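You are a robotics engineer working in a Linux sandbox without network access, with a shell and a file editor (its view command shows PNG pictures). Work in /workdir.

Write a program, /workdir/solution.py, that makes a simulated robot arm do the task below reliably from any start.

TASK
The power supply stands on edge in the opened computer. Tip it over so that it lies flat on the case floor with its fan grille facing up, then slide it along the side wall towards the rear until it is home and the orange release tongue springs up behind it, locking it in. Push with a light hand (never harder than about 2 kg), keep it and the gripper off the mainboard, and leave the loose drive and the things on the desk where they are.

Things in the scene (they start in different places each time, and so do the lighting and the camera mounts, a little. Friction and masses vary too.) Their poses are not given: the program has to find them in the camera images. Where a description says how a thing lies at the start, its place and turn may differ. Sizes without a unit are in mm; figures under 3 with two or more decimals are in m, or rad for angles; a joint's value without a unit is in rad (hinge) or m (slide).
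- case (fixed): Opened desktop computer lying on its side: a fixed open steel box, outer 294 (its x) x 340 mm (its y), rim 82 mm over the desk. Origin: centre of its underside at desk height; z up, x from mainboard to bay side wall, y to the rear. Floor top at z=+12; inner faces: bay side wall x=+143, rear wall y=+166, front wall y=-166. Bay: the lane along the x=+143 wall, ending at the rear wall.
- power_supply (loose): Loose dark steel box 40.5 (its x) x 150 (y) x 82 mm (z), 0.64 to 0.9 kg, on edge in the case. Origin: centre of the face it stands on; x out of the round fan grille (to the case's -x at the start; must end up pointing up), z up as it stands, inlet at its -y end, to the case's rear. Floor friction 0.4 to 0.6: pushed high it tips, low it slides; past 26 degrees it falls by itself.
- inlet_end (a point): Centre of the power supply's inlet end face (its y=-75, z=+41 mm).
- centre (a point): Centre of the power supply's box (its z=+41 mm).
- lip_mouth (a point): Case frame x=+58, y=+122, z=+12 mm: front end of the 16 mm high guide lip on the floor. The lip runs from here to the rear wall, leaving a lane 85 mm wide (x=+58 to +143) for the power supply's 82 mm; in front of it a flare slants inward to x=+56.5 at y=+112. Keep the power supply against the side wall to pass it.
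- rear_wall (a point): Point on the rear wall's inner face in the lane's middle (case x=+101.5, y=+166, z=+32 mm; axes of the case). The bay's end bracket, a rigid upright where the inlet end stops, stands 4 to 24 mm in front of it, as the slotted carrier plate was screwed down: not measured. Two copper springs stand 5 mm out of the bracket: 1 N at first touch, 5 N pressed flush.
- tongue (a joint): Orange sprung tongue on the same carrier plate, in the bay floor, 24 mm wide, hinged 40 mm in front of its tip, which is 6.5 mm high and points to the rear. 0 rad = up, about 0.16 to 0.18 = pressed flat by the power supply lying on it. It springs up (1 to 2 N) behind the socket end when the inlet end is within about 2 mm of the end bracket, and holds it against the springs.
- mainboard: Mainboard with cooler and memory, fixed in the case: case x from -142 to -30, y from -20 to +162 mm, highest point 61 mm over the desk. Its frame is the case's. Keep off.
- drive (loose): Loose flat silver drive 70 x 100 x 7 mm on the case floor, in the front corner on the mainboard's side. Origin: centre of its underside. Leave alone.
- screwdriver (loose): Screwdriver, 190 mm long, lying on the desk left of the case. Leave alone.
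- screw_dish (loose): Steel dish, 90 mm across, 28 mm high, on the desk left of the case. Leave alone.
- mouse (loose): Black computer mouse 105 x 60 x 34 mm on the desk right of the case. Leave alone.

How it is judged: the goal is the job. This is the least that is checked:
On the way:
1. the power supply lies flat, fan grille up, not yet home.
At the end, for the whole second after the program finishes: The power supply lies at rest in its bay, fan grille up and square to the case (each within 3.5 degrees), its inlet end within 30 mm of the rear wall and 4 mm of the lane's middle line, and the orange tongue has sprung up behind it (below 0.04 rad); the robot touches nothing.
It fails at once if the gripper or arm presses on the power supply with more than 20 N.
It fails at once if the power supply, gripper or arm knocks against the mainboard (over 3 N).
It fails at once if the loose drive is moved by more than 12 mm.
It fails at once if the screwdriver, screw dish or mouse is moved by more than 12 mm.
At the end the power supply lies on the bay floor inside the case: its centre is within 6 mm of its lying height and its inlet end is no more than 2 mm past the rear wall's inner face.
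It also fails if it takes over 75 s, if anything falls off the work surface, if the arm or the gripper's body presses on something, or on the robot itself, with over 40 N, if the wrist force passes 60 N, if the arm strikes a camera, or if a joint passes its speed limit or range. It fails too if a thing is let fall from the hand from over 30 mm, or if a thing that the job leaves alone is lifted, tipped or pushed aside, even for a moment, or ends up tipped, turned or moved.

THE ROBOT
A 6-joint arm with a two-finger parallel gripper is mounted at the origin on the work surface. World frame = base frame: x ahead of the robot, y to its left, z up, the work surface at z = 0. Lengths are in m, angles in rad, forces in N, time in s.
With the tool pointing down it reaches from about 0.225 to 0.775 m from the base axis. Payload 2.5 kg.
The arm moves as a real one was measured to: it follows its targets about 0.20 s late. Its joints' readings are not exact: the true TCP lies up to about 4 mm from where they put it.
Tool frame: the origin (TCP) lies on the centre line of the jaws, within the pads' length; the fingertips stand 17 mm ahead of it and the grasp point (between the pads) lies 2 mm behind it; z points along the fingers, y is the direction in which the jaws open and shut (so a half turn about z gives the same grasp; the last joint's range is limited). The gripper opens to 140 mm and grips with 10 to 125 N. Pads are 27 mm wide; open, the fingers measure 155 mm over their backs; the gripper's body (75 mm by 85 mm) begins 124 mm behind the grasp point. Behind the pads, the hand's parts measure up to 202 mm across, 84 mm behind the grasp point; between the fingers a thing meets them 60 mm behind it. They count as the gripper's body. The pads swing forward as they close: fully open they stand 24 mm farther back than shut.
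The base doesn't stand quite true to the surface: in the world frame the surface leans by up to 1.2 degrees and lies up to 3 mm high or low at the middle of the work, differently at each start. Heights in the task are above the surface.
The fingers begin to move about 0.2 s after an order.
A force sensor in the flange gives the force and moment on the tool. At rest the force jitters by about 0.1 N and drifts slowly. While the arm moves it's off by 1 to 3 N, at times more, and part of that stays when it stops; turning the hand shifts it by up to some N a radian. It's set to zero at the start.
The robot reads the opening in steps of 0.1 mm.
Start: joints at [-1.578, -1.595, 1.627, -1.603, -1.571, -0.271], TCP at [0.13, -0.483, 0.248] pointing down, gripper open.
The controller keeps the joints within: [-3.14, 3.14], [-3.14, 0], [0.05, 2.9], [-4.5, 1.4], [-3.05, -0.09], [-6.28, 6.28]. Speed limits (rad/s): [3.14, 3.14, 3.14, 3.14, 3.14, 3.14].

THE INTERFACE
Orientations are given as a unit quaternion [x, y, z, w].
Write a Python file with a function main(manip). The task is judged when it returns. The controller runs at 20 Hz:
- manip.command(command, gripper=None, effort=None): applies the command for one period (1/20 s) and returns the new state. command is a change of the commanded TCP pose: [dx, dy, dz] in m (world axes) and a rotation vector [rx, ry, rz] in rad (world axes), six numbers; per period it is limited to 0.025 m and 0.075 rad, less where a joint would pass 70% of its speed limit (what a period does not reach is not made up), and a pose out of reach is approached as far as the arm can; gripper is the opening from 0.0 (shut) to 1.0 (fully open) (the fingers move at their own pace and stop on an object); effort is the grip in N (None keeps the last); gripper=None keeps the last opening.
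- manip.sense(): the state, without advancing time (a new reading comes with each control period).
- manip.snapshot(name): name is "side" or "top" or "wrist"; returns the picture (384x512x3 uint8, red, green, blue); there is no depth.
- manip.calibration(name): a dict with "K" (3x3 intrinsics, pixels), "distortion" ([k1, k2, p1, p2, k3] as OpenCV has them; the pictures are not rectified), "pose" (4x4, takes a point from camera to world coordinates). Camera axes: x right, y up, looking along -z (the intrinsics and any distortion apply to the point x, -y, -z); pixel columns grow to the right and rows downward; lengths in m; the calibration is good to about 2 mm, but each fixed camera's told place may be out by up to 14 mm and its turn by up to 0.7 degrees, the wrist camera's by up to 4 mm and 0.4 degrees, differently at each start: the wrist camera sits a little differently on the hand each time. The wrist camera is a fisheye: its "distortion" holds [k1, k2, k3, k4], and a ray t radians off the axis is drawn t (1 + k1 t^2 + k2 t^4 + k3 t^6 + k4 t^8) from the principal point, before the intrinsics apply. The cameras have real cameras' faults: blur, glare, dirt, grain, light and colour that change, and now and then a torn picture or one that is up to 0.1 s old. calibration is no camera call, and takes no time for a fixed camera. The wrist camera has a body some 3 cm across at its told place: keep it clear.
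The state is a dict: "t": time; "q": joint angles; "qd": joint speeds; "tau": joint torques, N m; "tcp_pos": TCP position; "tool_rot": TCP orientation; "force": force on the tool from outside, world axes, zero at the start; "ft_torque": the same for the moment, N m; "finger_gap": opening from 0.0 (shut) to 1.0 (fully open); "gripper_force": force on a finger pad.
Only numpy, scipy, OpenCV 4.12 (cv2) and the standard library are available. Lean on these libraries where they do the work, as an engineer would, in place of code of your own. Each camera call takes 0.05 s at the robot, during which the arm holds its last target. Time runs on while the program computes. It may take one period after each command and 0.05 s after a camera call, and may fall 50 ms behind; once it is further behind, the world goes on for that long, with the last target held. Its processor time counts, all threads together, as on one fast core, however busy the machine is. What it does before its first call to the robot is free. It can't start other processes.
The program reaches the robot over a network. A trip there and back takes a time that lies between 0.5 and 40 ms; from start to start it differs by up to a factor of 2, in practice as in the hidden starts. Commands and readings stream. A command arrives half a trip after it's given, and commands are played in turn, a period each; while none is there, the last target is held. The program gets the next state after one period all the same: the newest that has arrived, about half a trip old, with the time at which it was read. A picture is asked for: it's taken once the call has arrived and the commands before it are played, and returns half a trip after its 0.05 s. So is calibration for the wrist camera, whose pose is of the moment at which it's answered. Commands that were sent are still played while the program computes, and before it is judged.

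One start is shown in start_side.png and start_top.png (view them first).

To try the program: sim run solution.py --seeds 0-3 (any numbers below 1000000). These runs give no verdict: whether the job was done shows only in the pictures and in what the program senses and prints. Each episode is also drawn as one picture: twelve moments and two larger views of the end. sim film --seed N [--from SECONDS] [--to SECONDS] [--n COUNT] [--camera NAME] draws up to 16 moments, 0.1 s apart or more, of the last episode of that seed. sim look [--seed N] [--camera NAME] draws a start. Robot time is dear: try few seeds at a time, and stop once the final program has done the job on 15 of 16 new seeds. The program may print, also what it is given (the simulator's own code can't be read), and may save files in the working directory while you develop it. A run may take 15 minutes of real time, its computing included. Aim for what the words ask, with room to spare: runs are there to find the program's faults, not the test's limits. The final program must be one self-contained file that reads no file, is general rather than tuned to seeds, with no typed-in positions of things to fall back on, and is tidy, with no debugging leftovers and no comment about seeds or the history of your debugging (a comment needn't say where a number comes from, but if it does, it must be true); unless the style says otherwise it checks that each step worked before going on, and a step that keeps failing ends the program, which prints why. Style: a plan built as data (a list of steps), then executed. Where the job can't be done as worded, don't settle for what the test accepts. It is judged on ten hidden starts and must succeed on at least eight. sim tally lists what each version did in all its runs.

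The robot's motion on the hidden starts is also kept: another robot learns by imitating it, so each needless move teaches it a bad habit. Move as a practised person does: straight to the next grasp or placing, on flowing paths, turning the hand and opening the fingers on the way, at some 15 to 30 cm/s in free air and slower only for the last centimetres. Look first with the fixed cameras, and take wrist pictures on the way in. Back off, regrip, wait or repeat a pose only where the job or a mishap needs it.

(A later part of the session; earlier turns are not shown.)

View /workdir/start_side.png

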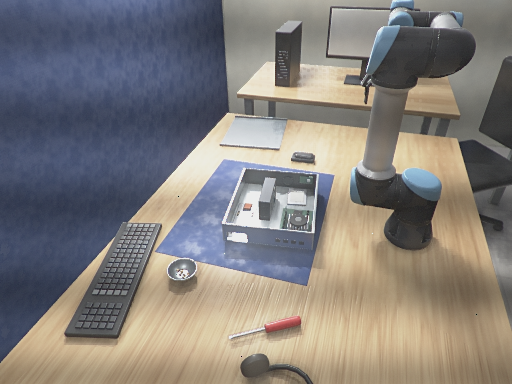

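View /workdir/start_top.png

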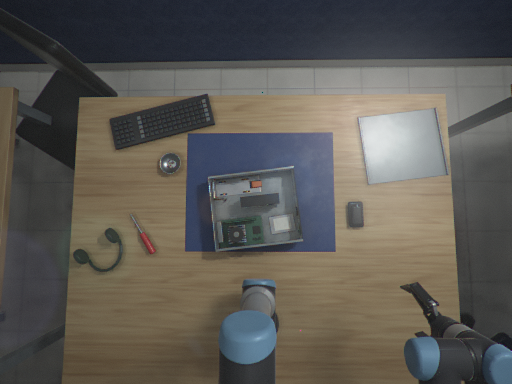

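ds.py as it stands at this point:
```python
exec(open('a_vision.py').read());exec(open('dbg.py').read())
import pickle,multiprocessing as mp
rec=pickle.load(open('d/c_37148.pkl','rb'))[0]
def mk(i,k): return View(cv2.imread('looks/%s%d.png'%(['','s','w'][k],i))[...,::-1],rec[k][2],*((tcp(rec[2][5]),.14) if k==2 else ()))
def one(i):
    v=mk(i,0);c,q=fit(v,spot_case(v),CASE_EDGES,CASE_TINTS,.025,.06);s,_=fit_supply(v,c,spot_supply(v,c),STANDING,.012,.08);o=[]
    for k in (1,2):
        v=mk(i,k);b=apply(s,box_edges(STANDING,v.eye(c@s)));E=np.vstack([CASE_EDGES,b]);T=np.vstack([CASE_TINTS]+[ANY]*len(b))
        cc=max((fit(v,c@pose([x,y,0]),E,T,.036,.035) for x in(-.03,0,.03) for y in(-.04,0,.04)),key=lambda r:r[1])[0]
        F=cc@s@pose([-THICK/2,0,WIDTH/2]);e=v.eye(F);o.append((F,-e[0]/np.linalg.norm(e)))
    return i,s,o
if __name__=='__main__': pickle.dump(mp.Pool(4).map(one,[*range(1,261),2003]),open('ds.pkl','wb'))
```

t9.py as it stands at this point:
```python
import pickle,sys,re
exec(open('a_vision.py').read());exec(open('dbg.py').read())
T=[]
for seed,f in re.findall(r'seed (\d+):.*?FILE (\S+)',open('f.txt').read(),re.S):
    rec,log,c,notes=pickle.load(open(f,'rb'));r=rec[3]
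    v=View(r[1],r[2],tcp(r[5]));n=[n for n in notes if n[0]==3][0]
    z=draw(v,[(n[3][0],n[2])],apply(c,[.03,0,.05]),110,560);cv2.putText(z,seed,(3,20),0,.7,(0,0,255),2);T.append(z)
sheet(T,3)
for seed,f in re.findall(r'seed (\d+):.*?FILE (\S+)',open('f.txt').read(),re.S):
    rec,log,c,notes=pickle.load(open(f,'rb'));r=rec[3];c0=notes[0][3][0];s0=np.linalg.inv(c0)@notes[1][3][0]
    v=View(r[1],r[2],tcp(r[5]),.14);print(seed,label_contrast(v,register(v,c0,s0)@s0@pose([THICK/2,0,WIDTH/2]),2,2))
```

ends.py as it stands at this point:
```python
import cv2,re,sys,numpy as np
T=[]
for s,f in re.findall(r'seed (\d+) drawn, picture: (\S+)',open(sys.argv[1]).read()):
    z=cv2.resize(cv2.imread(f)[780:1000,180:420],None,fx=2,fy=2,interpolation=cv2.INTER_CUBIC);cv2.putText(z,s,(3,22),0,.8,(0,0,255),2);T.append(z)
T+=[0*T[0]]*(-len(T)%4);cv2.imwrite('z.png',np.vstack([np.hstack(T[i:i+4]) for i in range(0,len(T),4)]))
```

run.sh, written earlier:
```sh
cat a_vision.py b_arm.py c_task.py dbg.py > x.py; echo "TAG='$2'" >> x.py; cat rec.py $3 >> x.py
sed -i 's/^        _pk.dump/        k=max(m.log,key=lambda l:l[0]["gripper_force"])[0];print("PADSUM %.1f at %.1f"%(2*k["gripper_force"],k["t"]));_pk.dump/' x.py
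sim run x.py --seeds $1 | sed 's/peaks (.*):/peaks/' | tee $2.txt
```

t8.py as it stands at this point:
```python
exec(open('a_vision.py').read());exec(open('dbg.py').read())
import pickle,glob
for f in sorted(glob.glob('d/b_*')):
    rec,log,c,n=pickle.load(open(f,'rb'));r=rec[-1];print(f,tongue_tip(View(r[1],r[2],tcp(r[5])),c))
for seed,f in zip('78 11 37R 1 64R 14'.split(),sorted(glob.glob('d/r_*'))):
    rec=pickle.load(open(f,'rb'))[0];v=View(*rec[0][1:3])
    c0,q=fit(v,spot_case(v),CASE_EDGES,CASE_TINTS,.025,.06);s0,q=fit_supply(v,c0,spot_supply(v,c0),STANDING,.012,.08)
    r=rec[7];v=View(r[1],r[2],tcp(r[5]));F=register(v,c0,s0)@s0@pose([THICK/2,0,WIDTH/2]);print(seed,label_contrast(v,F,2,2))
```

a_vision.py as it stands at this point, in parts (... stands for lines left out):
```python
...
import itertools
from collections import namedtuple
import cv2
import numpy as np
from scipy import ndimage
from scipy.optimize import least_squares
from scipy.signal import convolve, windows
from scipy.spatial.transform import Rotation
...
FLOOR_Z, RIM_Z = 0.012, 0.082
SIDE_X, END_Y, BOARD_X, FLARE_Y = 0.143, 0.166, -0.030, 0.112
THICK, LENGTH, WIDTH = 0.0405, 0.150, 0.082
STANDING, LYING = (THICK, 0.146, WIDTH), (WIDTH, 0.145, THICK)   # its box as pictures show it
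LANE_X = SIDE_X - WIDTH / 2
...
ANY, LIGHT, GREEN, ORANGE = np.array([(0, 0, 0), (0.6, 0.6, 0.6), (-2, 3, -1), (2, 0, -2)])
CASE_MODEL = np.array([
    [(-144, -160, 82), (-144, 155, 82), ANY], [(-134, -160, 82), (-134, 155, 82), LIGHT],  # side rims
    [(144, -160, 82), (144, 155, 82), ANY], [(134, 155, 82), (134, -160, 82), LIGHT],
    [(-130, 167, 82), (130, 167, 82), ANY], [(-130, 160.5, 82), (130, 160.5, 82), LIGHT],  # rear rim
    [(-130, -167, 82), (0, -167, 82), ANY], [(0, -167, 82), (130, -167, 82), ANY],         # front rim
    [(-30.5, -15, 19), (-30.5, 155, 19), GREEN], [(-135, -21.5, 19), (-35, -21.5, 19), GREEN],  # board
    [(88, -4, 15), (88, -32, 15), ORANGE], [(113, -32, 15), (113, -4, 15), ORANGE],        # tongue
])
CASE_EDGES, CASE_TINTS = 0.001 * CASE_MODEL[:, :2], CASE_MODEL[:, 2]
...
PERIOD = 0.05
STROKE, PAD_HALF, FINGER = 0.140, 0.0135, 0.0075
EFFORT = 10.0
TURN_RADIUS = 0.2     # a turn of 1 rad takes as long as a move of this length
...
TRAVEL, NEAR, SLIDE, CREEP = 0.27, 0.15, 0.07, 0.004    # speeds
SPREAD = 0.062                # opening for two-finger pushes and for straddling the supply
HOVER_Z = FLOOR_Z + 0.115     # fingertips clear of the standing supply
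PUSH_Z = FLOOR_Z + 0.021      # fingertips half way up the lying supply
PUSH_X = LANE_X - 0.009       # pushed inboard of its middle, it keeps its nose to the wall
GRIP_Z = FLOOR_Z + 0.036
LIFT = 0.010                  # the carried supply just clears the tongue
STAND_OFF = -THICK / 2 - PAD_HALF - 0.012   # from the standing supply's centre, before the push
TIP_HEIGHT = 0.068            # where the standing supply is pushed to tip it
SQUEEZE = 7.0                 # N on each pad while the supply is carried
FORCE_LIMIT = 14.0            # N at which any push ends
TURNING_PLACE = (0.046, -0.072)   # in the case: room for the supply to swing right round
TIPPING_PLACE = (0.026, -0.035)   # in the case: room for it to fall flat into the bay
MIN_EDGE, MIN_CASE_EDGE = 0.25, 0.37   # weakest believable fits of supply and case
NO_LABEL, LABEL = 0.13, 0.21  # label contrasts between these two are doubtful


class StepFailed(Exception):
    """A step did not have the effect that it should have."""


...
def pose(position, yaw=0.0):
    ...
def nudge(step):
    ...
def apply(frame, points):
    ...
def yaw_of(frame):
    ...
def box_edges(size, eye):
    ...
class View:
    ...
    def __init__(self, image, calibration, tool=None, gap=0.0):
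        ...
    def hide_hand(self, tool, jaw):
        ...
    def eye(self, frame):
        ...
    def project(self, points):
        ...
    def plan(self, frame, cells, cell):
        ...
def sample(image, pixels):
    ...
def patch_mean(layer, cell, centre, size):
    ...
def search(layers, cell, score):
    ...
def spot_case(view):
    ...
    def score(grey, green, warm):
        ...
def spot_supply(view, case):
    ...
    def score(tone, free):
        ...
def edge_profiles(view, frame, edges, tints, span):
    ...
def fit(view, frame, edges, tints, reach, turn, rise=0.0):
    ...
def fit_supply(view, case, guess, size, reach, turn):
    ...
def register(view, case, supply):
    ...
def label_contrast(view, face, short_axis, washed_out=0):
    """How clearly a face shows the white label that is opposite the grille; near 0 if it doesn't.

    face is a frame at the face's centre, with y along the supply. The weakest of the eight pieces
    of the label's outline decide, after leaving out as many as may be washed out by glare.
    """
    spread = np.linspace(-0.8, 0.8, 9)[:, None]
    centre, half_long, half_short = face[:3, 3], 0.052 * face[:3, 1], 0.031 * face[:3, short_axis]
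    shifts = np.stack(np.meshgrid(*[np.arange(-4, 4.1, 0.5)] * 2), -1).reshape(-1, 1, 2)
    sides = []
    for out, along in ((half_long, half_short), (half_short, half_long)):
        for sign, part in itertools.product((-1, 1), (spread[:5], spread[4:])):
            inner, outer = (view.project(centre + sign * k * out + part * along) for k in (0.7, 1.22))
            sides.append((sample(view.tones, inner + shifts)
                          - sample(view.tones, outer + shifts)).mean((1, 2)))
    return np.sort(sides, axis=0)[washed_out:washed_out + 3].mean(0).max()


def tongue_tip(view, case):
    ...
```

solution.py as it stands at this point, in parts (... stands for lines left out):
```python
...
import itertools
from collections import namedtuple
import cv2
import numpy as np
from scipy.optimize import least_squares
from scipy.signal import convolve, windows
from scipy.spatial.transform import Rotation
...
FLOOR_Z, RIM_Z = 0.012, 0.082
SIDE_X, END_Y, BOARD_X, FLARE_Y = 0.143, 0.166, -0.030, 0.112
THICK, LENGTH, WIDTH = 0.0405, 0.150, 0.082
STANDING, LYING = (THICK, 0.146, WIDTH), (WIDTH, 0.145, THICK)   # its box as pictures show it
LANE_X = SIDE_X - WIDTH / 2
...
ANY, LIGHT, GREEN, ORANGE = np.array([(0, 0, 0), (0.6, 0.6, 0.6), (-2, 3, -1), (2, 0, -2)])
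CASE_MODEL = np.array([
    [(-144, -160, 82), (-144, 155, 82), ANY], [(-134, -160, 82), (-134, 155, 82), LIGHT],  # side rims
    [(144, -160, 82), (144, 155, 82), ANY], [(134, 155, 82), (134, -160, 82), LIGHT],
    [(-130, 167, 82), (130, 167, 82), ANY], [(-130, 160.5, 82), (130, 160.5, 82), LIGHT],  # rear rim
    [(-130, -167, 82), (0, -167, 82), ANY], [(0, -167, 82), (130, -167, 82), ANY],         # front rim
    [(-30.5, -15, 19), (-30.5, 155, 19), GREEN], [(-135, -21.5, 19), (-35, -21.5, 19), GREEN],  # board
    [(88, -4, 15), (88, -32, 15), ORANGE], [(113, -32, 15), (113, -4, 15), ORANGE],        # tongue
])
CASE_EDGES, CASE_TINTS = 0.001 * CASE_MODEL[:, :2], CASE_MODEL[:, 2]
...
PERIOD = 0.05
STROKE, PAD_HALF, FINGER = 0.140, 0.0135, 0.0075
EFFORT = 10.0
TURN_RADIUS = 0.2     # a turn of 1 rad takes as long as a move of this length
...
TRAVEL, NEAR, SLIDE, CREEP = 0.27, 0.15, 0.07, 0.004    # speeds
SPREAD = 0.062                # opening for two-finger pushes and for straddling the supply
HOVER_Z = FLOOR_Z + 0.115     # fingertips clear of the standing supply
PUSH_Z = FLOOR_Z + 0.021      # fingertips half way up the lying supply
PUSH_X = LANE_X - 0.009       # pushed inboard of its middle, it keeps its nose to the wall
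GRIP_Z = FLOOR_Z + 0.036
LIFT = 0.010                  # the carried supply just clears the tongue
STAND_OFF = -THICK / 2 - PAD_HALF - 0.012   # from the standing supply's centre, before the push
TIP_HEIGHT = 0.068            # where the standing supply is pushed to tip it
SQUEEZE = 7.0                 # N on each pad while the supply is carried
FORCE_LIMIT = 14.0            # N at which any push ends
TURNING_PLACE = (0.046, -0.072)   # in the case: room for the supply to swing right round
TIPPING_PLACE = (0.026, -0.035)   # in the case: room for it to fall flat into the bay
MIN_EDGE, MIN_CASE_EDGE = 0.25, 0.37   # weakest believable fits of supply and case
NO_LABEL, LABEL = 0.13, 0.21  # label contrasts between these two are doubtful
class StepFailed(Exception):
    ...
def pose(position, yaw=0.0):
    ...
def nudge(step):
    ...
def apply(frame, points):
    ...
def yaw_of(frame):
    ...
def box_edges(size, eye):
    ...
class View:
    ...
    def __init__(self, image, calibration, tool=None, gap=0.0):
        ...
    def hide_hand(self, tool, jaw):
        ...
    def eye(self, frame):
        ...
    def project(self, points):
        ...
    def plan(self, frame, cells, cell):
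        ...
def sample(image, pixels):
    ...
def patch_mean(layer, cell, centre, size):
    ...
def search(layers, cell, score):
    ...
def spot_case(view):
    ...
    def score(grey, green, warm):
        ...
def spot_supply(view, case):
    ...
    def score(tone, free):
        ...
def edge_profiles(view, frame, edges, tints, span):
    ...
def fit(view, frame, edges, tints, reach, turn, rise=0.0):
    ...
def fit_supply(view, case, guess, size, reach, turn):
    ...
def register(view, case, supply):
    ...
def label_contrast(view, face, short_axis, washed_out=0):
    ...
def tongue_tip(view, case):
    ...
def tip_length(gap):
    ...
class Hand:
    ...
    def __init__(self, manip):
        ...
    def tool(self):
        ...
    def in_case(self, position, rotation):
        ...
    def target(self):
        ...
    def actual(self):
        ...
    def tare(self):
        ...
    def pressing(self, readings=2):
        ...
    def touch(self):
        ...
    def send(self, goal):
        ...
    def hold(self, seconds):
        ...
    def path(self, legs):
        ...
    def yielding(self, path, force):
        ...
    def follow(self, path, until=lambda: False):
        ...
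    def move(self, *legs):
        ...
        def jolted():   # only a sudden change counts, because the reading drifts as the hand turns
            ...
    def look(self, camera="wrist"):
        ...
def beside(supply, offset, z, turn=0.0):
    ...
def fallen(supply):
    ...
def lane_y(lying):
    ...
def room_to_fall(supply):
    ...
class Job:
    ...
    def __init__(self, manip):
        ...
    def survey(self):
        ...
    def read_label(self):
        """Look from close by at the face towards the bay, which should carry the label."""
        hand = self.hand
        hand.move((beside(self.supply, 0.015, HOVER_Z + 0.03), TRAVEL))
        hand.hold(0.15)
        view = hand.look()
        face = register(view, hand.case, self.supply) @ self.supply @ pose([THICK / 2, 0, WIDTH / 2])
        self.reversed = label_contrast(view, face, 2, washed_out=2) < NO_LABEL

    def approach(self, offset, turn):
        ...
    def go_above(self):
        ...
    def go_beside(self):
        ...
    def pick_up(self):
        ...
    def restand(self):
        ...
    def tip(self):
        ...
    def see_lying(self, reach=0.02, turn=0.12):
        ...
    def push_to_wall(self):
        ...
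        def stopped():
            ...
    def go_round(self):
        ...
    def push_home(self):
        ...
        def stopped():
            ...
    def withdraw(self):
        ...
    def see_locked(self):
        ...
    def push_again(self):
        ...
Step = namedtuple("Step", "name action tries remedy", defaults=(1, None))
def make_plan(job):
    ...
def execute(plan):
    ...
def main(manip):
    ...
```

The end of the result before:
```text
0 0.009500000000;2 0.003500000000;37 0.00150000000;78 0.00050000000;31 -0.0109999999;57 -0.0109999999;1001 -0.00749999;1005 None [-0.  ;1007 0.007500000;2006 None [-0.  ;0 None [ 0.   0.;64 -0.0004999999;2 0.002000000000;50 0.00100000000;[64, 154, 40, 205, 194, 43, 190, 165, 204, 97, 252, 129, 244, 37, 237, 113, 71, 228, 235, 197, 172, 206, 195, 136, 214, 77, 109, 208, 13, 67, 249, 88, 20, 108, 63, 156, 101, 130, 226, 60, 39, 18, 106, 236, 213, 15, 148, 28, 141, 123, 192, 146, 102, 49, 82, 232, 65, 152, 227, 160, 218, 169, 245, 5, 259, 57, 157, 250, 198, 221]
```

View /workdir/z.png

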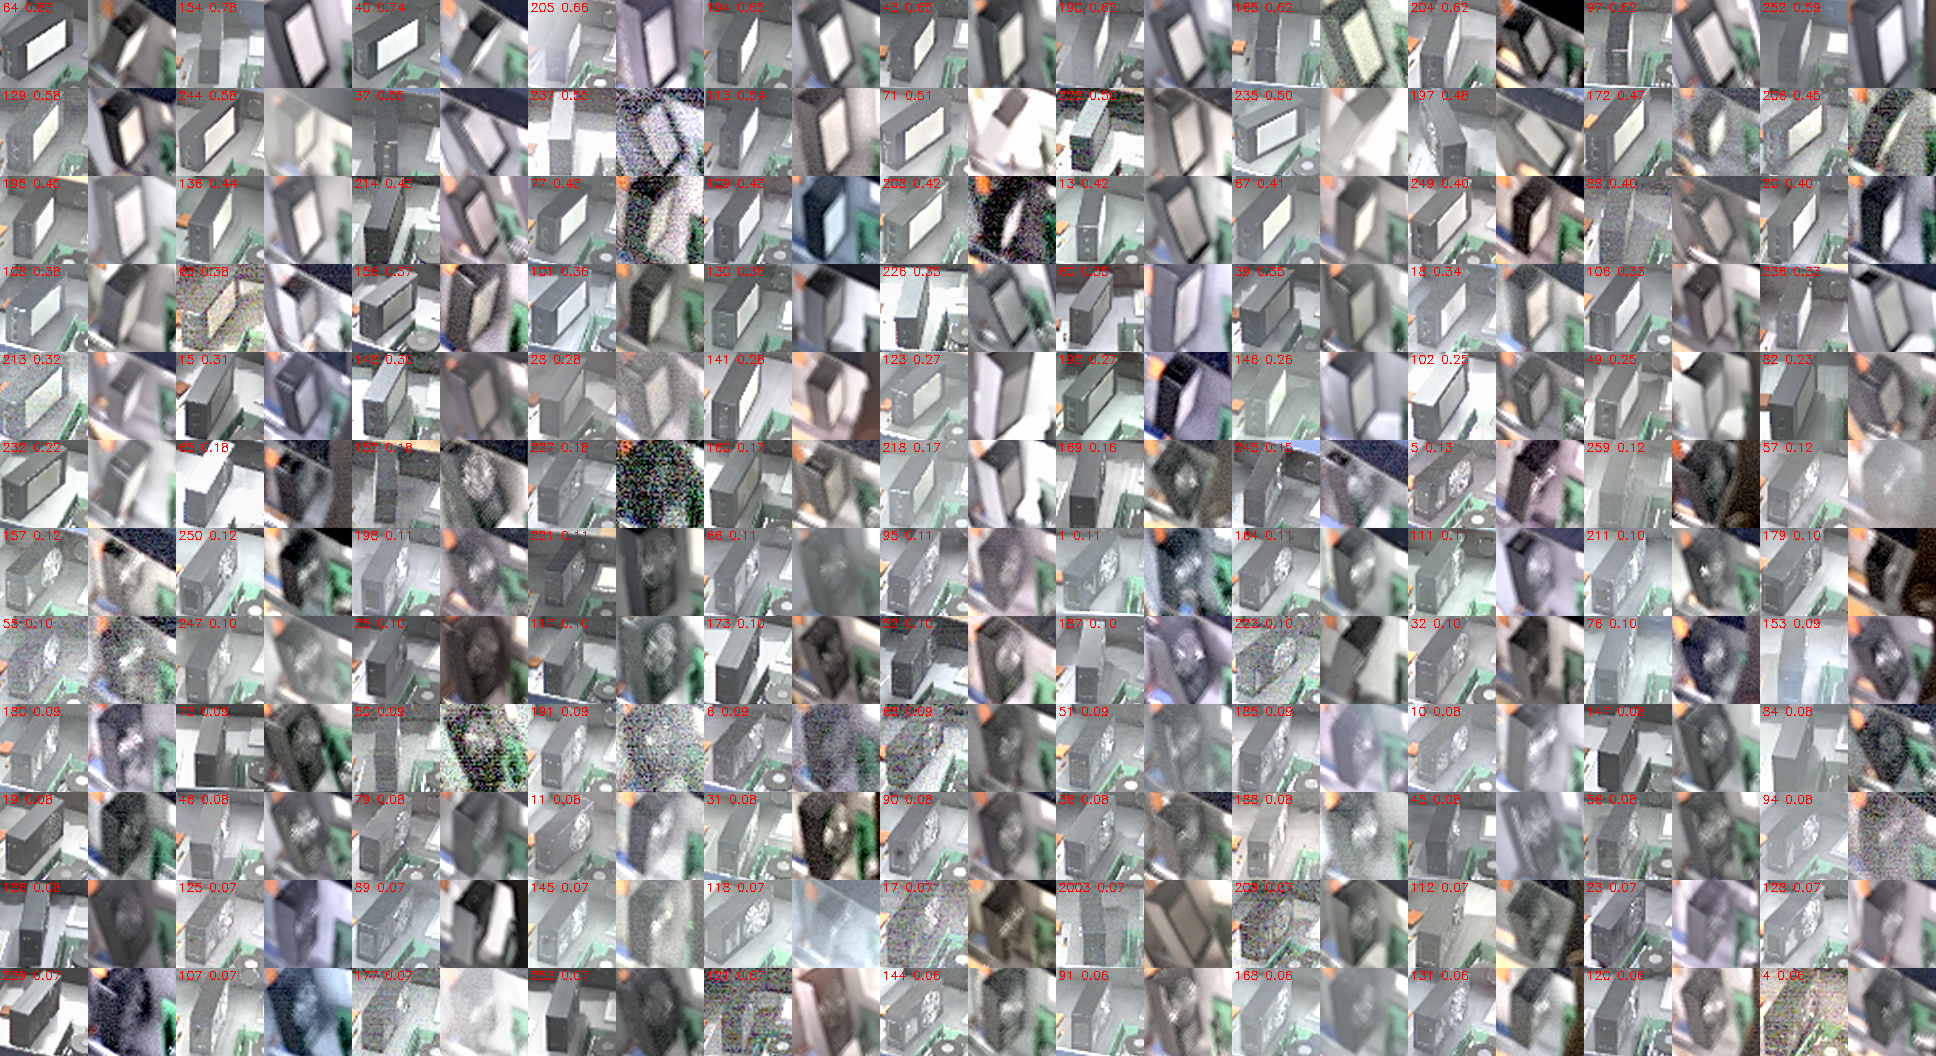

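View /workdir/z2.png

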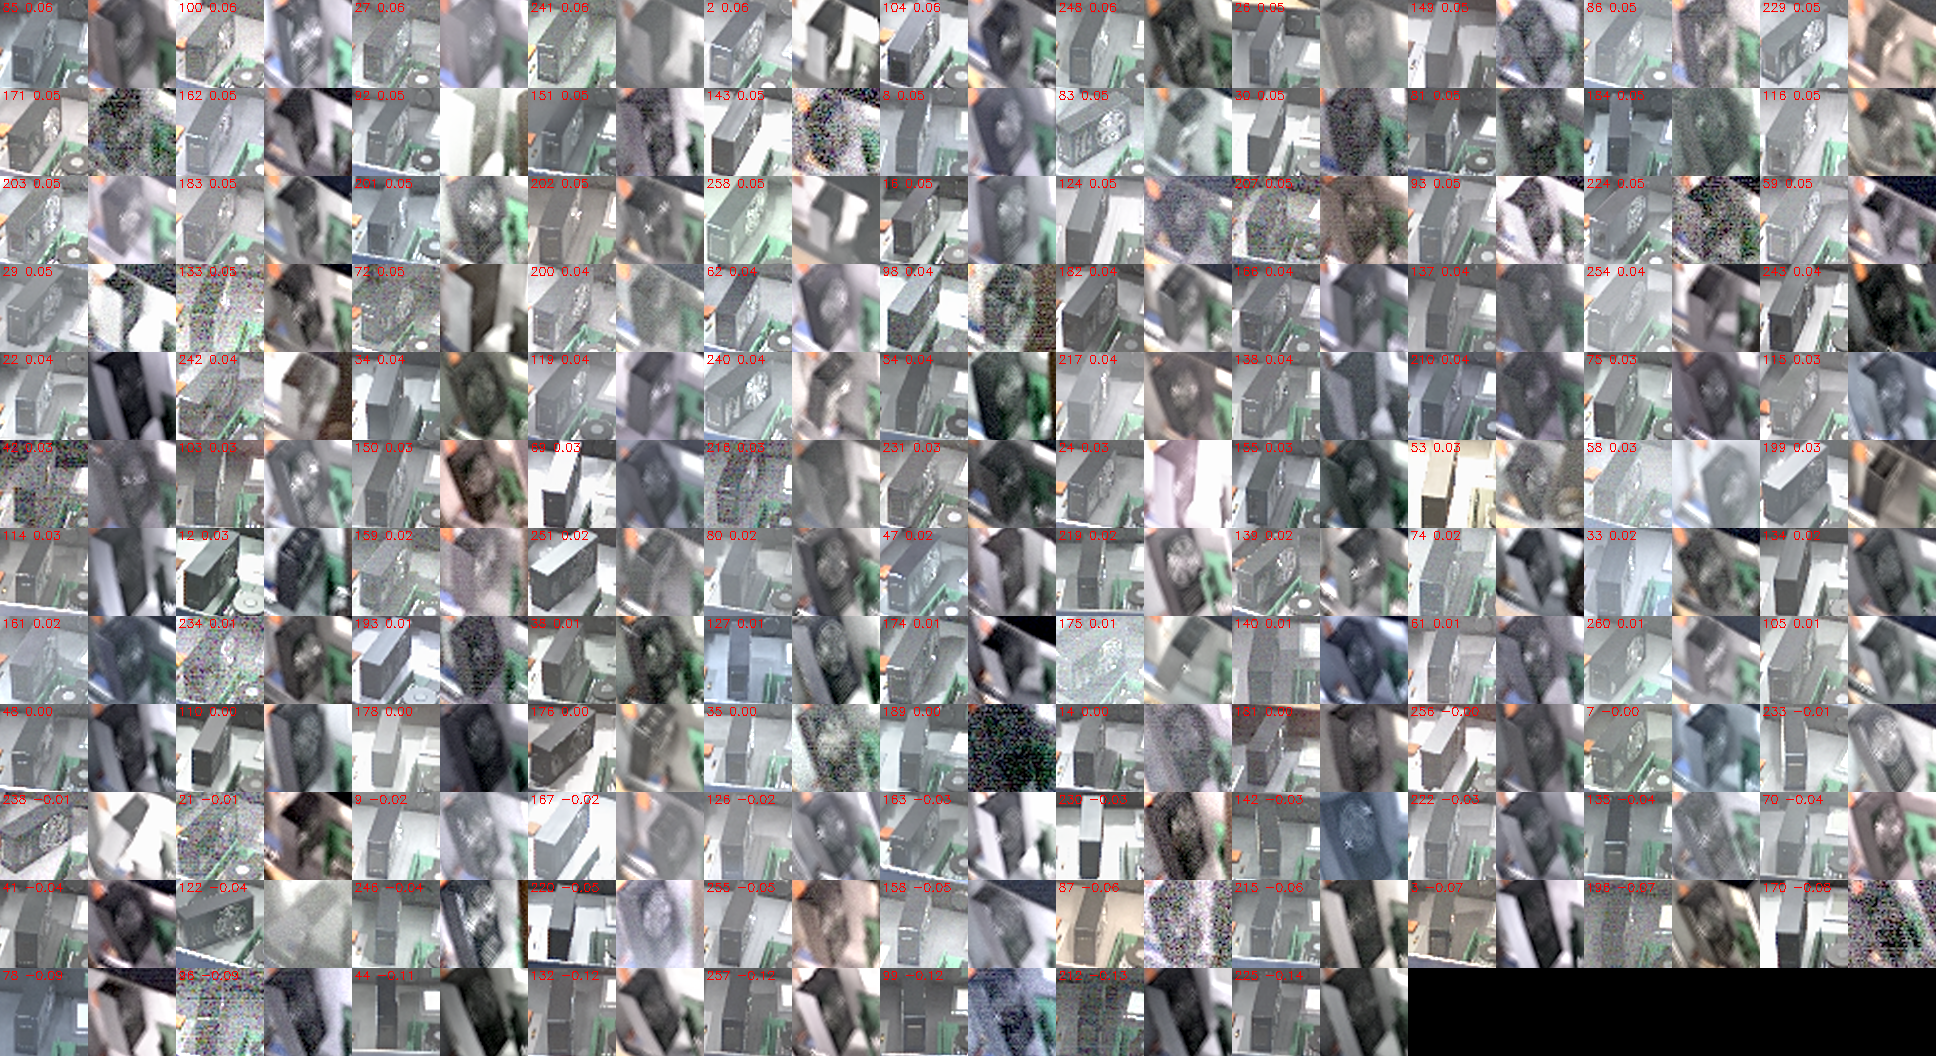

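```bash
cd /workdir; cat > ds3.py <<'E'
from ds import *
REV=set([64,154,40,205,194,43,190,165,204,97,252,129,244,37,237,113,71,228,235,197,172,206,195,136,214,77,109,208,13,67,249,88,20,108,63,156,101,130,226,60,39,18,106,236,213,15,148,28,141,123,192,146,102,49,82,232,160,218,2003])
P=list(itertools.product(((.036,.063),(.042,.060),(.044,.057)),((.0217,.038),(.0217,.035),(.025,.035),(.018,.034)),((0,3),(0,5),(2,5))))
spread=np.linspace(-.8,.8,9)[:,None];shifts=np.stack(np.meshgrid(*[np.arange(-4,4.1,.5)]*2),-1).reshape(-1,1,2)
def lc(v,F,L,S,r):
    o=[]
    for out,al,K in ((F[:3,1],.031*F[:3,2],L),(F[:3,2],.052*F[:3,1],S)):
        for sg,part in itertools.product((-1,1),(spread[:5],spread[4:])):
            a,b=(v.project(F[:3,3]+sg*k*out+part*al) for k in K);o.append((sample(v.tones,a+shifts)-sample(v.tones,b+shifts)).mean((1,2)))
    return np.sort(o,axis=0)[r[0]:r[1]].mean(0).max()
def f(x):
    i,s,o=x;V=[mk(i,1),mk(i,2)];return [max([lc(v,F,*p) for v,(F,e) in zip(V,o) if e>.12]) for p in P]
DS=pickle.load(open('ds.pkl','rb'));S=np.array(mp.Pool(4).map(f,DS));y=np.array([d[0] in REV for d in DS])
for k,p in enumerate(P): print(p,np.sort(S[y,k])[:4],np.sort(S[~y,k])[::-1][[0,1,2,5,10,20]])
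E
OMP_NUM_THREADS=1 python3 ds3.py
```

```text
((0.036, 0.063), (0.0217, 0.038), (0, 3)) [0.06 0.17 0.17 0.21] [0.18 0.18 0.18 0.13 0.11 0.1 ]
((0.036, 0.063), (0.0217, 0.038), (0, 5)) [0.12 0.18 0.22 0.24] [0.23 0.21 0.21 0.2  0.15 0.14]
((0.036, 0.063), (0.0217, 0.038), (2, 5)) [0.21 0.24 0.27 0.27] [0.35 0.31 0.29 0.26 0.23 0.2 ]
((0.036, 0.063), (0.0217, 0.035), (0, 3)) [0.15 0.15 0.16 0.21] [0.19 0.16 0.16 0.13 0.1  0.09]
((0.036, 0.063), (0.0217, 0.035), (0, 5)) [0.17 0.19 0.2  0.22] [0.23 0.19 0.18 0.18 0.13 0.12]
((0.036, 0.063), (0.0217, 0.035), (2, 5)) [0.2  0.24 0.24 0.25] [0.33 0.27 0.26 0.23 0.21 0.18]
((0.036, 0.063), (0.025, 0.035), (0, 3)) [0.1  0.13 0.15 0.18] [0.15 0.15 0.14 0.11 0.09 0.08]
((0.036, 0.063), (0.025, 0.035), (0, 5)) [0.15 0.15 0.18 0.19] [0.18 0.18 0.17 0.15 0.13 0.11]
((0.036, 0.063), (0.025, 0.035), (2, 5)) [0.19 0.21 0.22 0.23] [0.31 0.24 0.22 0.2  0.19 0.16]
((0.036, 0.063), (0.018, 0.034), (0, 3)) [0.16 0.17 0.18 0.21] [0.21 0.17 0.17 0.13 0.1  0.09]
((0.036, 0.063), (0.018, 0.034), (0, 5)) [0.17 0.21 0.22 0.22] [0.26 0.2  0.19 0.18 0.14 0.12]
((0.036, 0.063), (0.018, 0.034), (2, 5)) [0.21 0.24 0.25 0.25] [0.33 0.32 0.27 0.24 0.22 0.19]
((0.042, 0.06), (0.0217, 0.038), (0, 3)) [0.06 0.14 0.15 0.17] [0.18 0.15 0.14 0.11 0.1  0.09]
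((0.042, 0.06), (0.0217, 0.038), (0, 5)) [0.12 0.16 0.19 0.21] [0.22 0.17 0.17 0.16 0.14 0.12]
((0.042, 0.06), (0.0217, 0.038), (2, 5)) [0.2  0.23 0.24 0.25] [0.3  0.25 0.25 0.22 0.2  0.19]
((0.042, 0.06), (0.0217, 0.035), (0, 3)) [0.14 0.14 0.15 0.17] [0.18 0.14 0.12 0.11 0.09 0.08]
((0.042, 0.06), (0.0217, 0.035), (0, 5)) [0.15 0.17 0.18 0.19] [0.22 0.16 0.15 0.14 0.13 0.11]
((0.042, 0.06), (0.0217, 0.035), (2, 5)) [0.19 0.21 0.22 0.24] [0.27 0.24 0.21 0.2  0.19 0.17]
((0.042, 0.06), (0.025, 0.035), (0, 3)) [0.1  0.12 0.13 0.17] [0.15 0.12 0.12 0.1  0.08 0.07]
((0.042, 0.06), (0.025, 0.035), (0, 5)) [0.14 0.15 0.16 0.18] [0.18 0.15 0.14 0.13 0.11 0.1 ]
((0.042, 0.06), (0.025, 0.035), (2, 5)) [0.18 0.19 0.19 0.21] [0.24 0.23 0.19 0.18 0.17 0.15]
((0.042, 0.06), (0.018, 0.034), (0, 3)) [0.14 0.14 0.17 0.18] [0.21 0.14 0.13 0.11 0.09 0.08]
((0.042, 0.06), (0.018, 0.034), (0, 5)) [0.15 0.18 0.19 0.19] [0.25 0.16 0.16 0.15 0.14 0.12]
((0.042, 0.06), (0.018, 0.034), (2, 5)) [0.2  0.21 0.23 0.23] [0.3  0.24 0.23 0.2  0.19 0.18]
((0.044, 0.057), (0.0217, 0.038), (0, 3)) [0.06 0.11 0.12 0.13] [0.15 0.11 0.11 0.1  0.09 0.08]
((0.044, 0.057), (0.0217, 0.038), (0, 5)) [0.12 0.13 0.17 0.17] [0.19 0.14 0.14 0.14 0.12 0.11]
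((0.044, 0.057), (0.0217, 0.038), (2, 5)) [0.18 0.2  0.23 0.23] [0.25 0.23 0.22 0.19 0.18 0.16]
((0.044, 0.057), (0.0217, 0.035), (0, 3)) [0.11 0.12 0.12 0.14] [0.17 0.11 0.11 0.09 0.08 0.07]
((0.044, 0.057), (0.0217, 0.035), (0, 5)) [0.13 0.15 0.16 0.16] [0.19 0.14 0.14 0.13 0.12 0.1 ]
((0.044, 0.057), (0.0217, 0.035), (2, 5)) [0.17 0.18 0.2  0.22] [0.23 0.2  0.2  0.18 0.17 0.15]
((0.044, 0.057), (0.025, 0.035), (0, 3)) [0.1  0.1  0.11 0.12] [0.14 0.11 0.1  0.08 0.08 0.07]
((0.044, 0.057), (0.025, 0.035), (0, 5)) [0.12 0.14 0.15 0.15] [0.17 0.13 0.12 0.12 0.11 0.09]
((0.044, 0.057), (0.025, 0.035), (2, 5)) [0.16 0.17 0.17 0.21] [0.21 0.2  0.18 0.17 0.15 0.13]
((0.044, 0.057), (0.018, 0.034), (0, 3)) [0.11 0.12 0.12 0.14] [0.18 0.11 0.11 0.1  0.09 0.07]
((0.044, 0.057), (0.018, 0.034), (0, 5)) [0.13 0.15 0.16 0.16] [0.21 0.15 0.14 0.13 0.12 0.1 ]
((0.044, 0.057), (0.018, 0.034), (2, 5)) [0.17 0.19 0.21 0.21] [0.26 0.22 0.22 0.19 0.18 0.16]
```

```bash
cd /workdir; python3 - <<'E'
s=open('a_vision.py').read()
s=s.replace("for out, along in ((half_long, half_short), (half_short, half_long)):","for out, along, rings in ((half_long, half_short, (0.7, 1.21)), (half_short, half_long, (0.58, 1.1))):").replace("for k in (0.7, 1.22))","for k in rings)").replace("NO_LABEL, LABEL = 0.13, 0.21","NO_LABEL, LABEL = 0.12, 0.23")
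open('a_vision.py','w').write(s)
E
python3 t9.py; python3 t8.py | tail -5; bash run.sh 2003,160,218,65,152,169,227 f2 force.py | grep "seed.*ran\|label\|now\|was"
```

```text
49 0.095260836
28 0.05478427
24 0.17640169
57 0.36515185
78 0.50823164
71 0.06113824
11 0.36773014
37R 0.101504125
1 0.3303978
64R 0.10790374
14 0.8311979
seed 2003: ran (7.06 s, 0.23 s of it while the program computed)
    DBG label [0.18]
    was None
    DBG close label 0.09429246
    now True
seed 160: ran (7.26 s, 0.24 s of it while the program computed)
    DBG label [0.15 0.16]
    was None
    DBG close label 0.067971535
    now True
seed 218: ran (7.11 s, 0.18 s of it while the program computed)
    DBG label [0.14 0.1 ]
    was None
    DBG close label 0.046072718
    now True
seed 65: ran (6.2 s, 0.17 s of it while the program computed)
    DBG label [0.01 0.16]
    was None
    DBG close label 0.5649212
    now False
seed 152: ran (6.62 s, 0.19 s of it while the program computed)
    DBG label [0.21]
    was None
    DBG close label 0.58448035
    now False
seed 169: ran (6.65 s, 0.33 s of it while the program computed)
    DBG label [0.17]
    was None
    DBG close label 0.40490305
    now False
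seed 227: ran (5.99 s, 0.29 s of it while the program computed)
    DBG label [0.05 0.11]
    was False
    DBG close label 0.725627
    now False
```

```bash
cd /workdir; sed -i 's/washed_out=2) < NO_LABEL/washed_out=2) < CLOSE_LABEL/' c_task.py; sed -i '/^NO_LABEL, LABEL/a CLOSE_LABEL = 0.16            # least contrast of the label seen from close by' a_vision.py; cat a_vision.py b_arm.py c_task.py | grep -v '"DBG' > solution.py; sim run solution.py --seeds 3000-3007 | sed 's/peaks (.*):/peaks/' | tee g.txt | grep -v "drawn\|printed"; python3 ends.py g.txt
```

View /workdir/z.png

```text
seed 3000: ran (16.82 s, 0.27 s of it while the program computed)
  peaks {'wrist_N': 11.63, 'joint_speed': 0.2}
    The power supply is home and the tongue is up.
seed 3001: ran (32.47 s, 0.37 s of it while the program computed)
  peaks {'wrist_N': 12.25, 'joint_speed': 0.42}
    The power supply is home and the tongue is up.
seed 3002: ran (17.75 s, 0.15 s of it while the program computed)
  peaks {'wrist_N': 11.91, 'joint_speed': 0.25}
    The power supply is home and the tongue is up.
seed 3003: ran (18.45 s, 0.19 s of it while the program computed)
  peaks {'wrist_N': 11.85, 'joint_speed': 0.23}
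    The power supply is home and the tongue is up.
seed 3004: ran (30.13 s, 0.29 s of it while the program computed)
  peaks {'wrist_N': 11.0, 'joint_speed': 0.42}
    The power supply is home and the tongue is up.
seed 3005: ran (18.18 s, 0.13 s of it while the program computed)
  peaks {'wrist_N': 11.51, 'joint_speed': 0.23}
    The power supply is home and the tongue is up.
seed 3006: ran (16.23 s, 0.09 s of it while the program computed)
  peaks {'wrist_N': 11.62, 'joint_speed': 0.23}
    The power supply is home and the tongue is up.
seed 3007: ran (32.52 s, 0.49 s of it while the program computed)
  peaks {'wrist_N': 10.96, 'joint_speed': 0.43}
    The power supply is home and the tongue is up.
8 run
```

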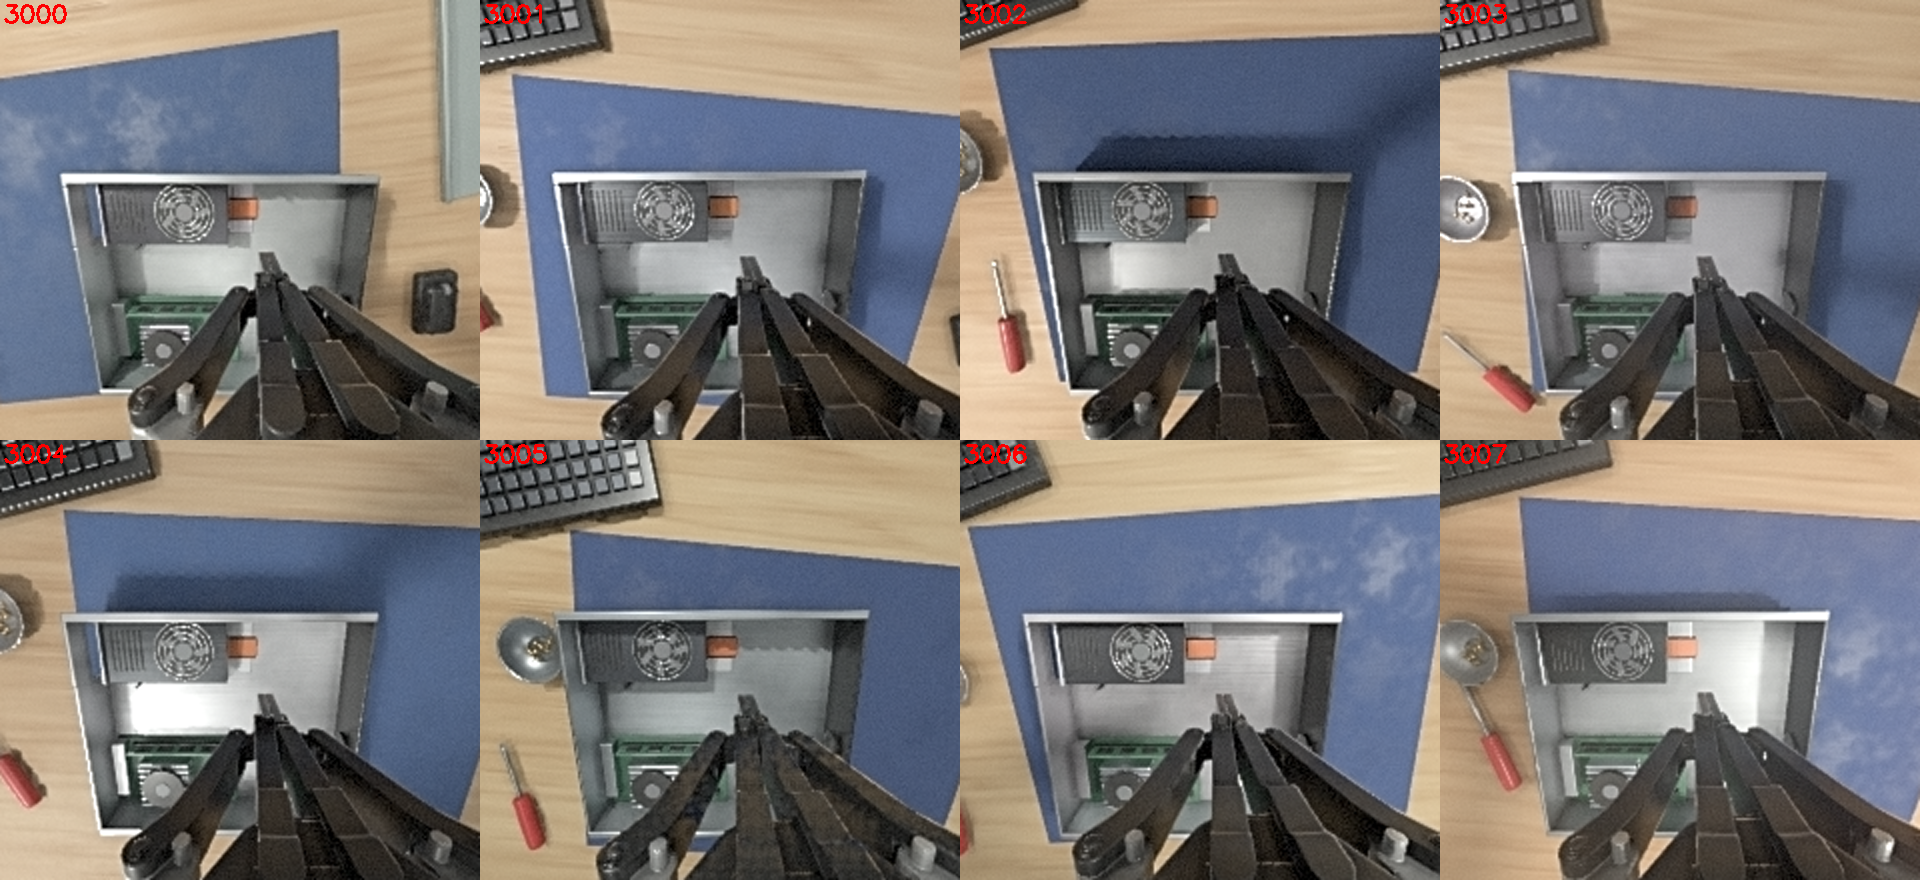

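```bash
cd /workdir; sim run solution.py --seeds 3008-3015 | sed 's/peaks (.*):/peaks/' | tee g.txt | grep -v "drawn\|printed"; python3 ends.py g.txt; cp $(sim film --seed 3004 --from 4 --to 20 --n 16 --camera wrist | grep -o '/workdir/\S*png') z2.png
```

View /workdir/z.png

View /workdir/z2.png

```text
seed 3008: ran (18.87 s, 0.28 s of it while the program computed)
  peaks {'wrist_N': 11.09, 'joint_speed': 0.26}
    The power supply is home and the tongue is up.
seed 3009: ran (17.49 s, 0.19 s of it while the program computed)
  peaks {'wrist_N': 12.04, 'joint_speed': 0.2}
    The power supply is home and the tongue is up.
seed 3010: ran (16.61 s, 0.18 s of it while the program computed)
  peaks {'wrist_N': 11.72, 'joint_speed': 0.2}
    The power supply is home and the tongue is up.
seed 3011: ran (29.11 s, 0.27 s of it while the program computed)
  peaks {'wrist_N': 11.57, 'joint_speed': 0.42}
    The power supply is home and the tongue is up.
seed 3012: ran (16.12 s, 0.13 s of it while the program computed)
  peaks {'wrist_N': 11.32, 'joint_speed': 0.22}
    The power supply is home and the tongue is up.
seed 3013: ran (16.92 s, 0.17 s of it while the program computed)
  peaks {'wrist_N': 11.59, 'joint_speed': 0.19}
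    The power supply is home and the tongue is up.
seed 3014: ran (18.33 s, 0.2 s of it while the program computed)
  peaks {'wrist_N': 12.15, 'joint_speed': 0.22}
    The power supply is home and the tongue is up.
seed 3015: ran (18.29 s, 0.23 s of it while the program computed)
  peaks {'wrist_N': 11.14, 'joint_speed': 0.19}
    The power supply is home and the tongue is up.
8 run
```

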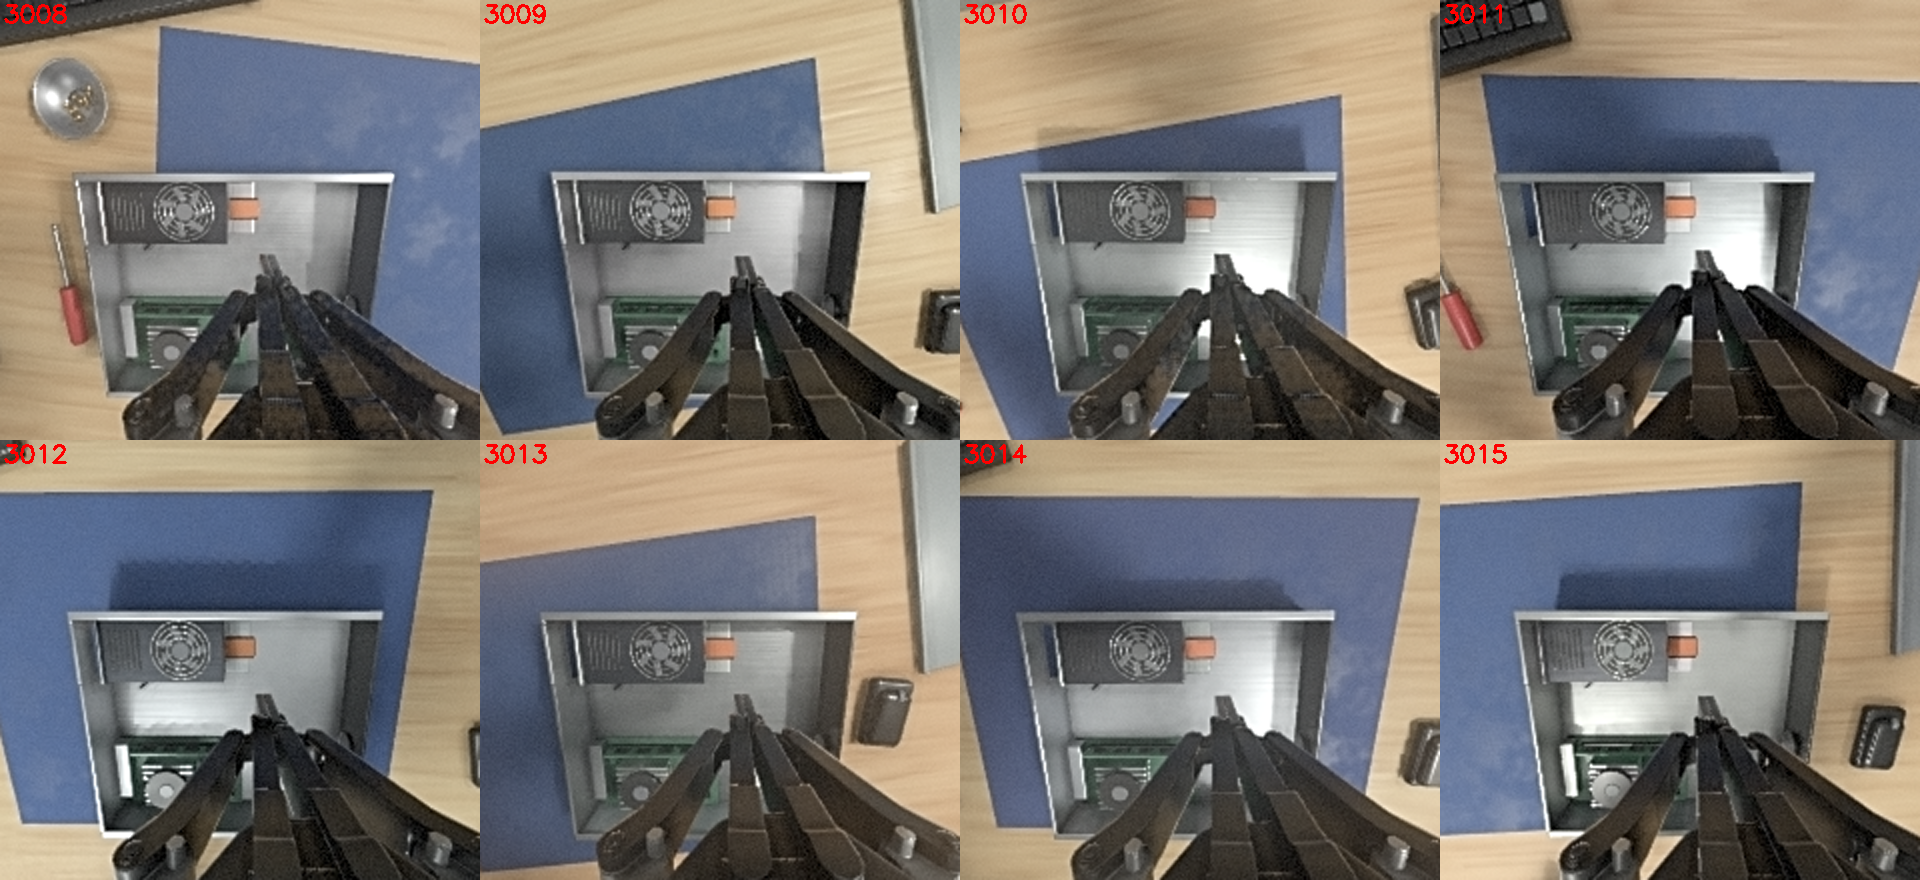

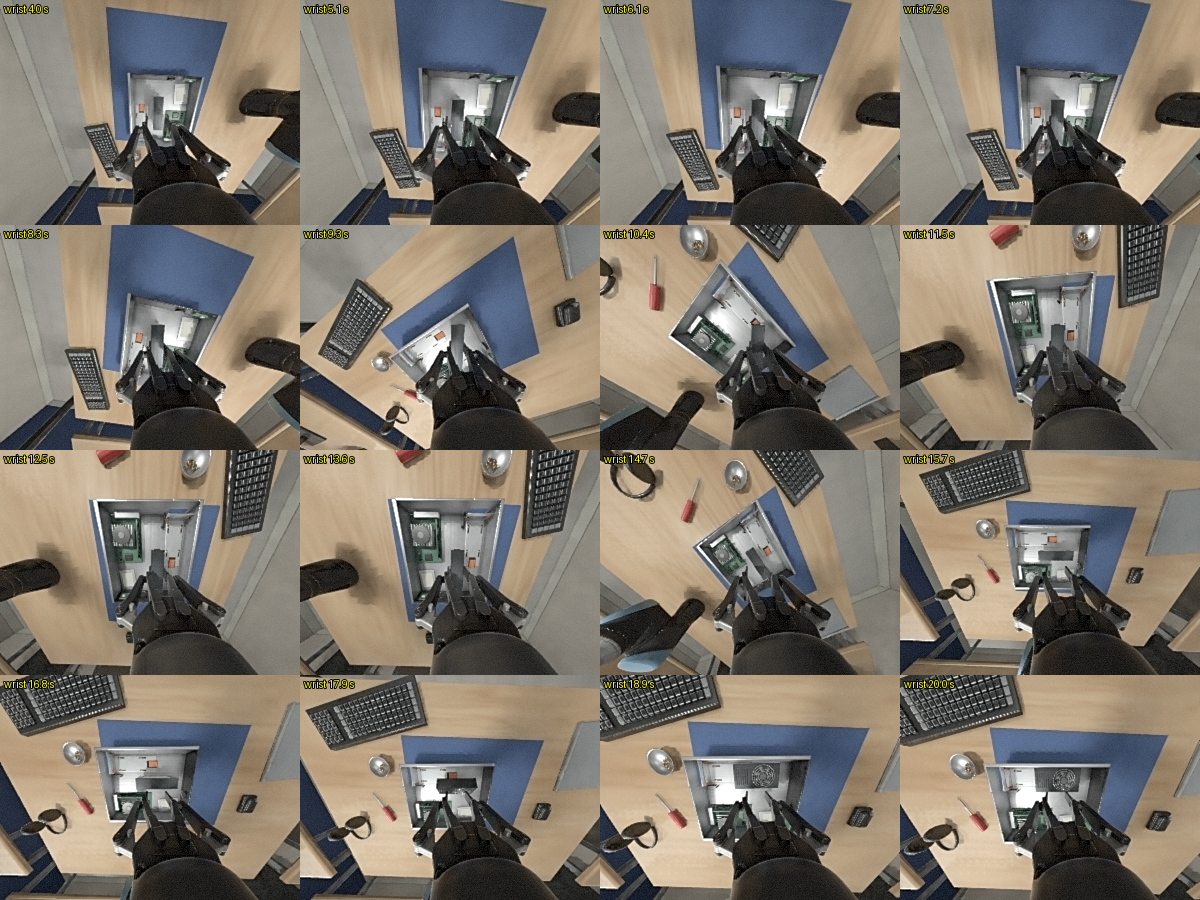

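```bash
cd /workdir; grep -nE "DBG|seed|pickle|open\(|imread|imwrite" solution.py; grep -n "print(" solution.py; wc -l solution.py; sim tally | tail -8; mkdir -p dev; for f in *; do case $f in solution.py|start_*.png|pics|dev) ;; *) mv $f dev/;; esac; done; ls
```

```text
678:                print(f"{step.name}, try {attempt} of {step.tries}: {reason}")
690:        print("The power supply is home and the tongue is up.")
692:        print(f"Stopped: {reason}.")
692 solution.py
version 9, x.py: 6 runs, on seeds 24,28,49,57,71,78; peak wrist force 1 N, highest fall 0 mm, largest shift of a thing to be left alone 0 mm
version 10, solution.py: 8 runs, on seeds 1000-1007; peak wrist force 17 N, highest fall 1 mm, largest shift of a thing to be left alone 0 mm
version 11, x.py: 3 runs, on seeds 1001,1005,1007; peak wrist force 16 N, highest fall 0 mm, largest shift of a thing to be left alone 0 mm
version 12, x.py: 1 runs, on seeds 1005; peak wrist force 16 N, highest fall 0 mm, largest shift of a thing to be left alone 0 mm
version 13, solution.py: 8 runs, on seeds 2000-2007; peak wrist force 13 N, highest fall 1 mm, largest shift of a thing to be left alone 0 mm
version 14, x.py: 2 runs, on seeds 2003,2006; peak wrist force 13 N, highest fall 1 mm, largest shift of a thing to be left alone 0 mm
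version 15, x.py: 7 runs, on seeds 65,152,160,169,218,227,2003; peak wrist force 1 N, highest fall 0 mm, largest shift of a thing to be left alone 0 mm
version 16, solution.py as it stands: 16 runs, on seeds 3000-3015; peak wrist force 12 N, highest fall 0 mm, largest shift of a thing to be left alone 0 mm
dev
pics
solution.py
start_side.png
start_top.png
```

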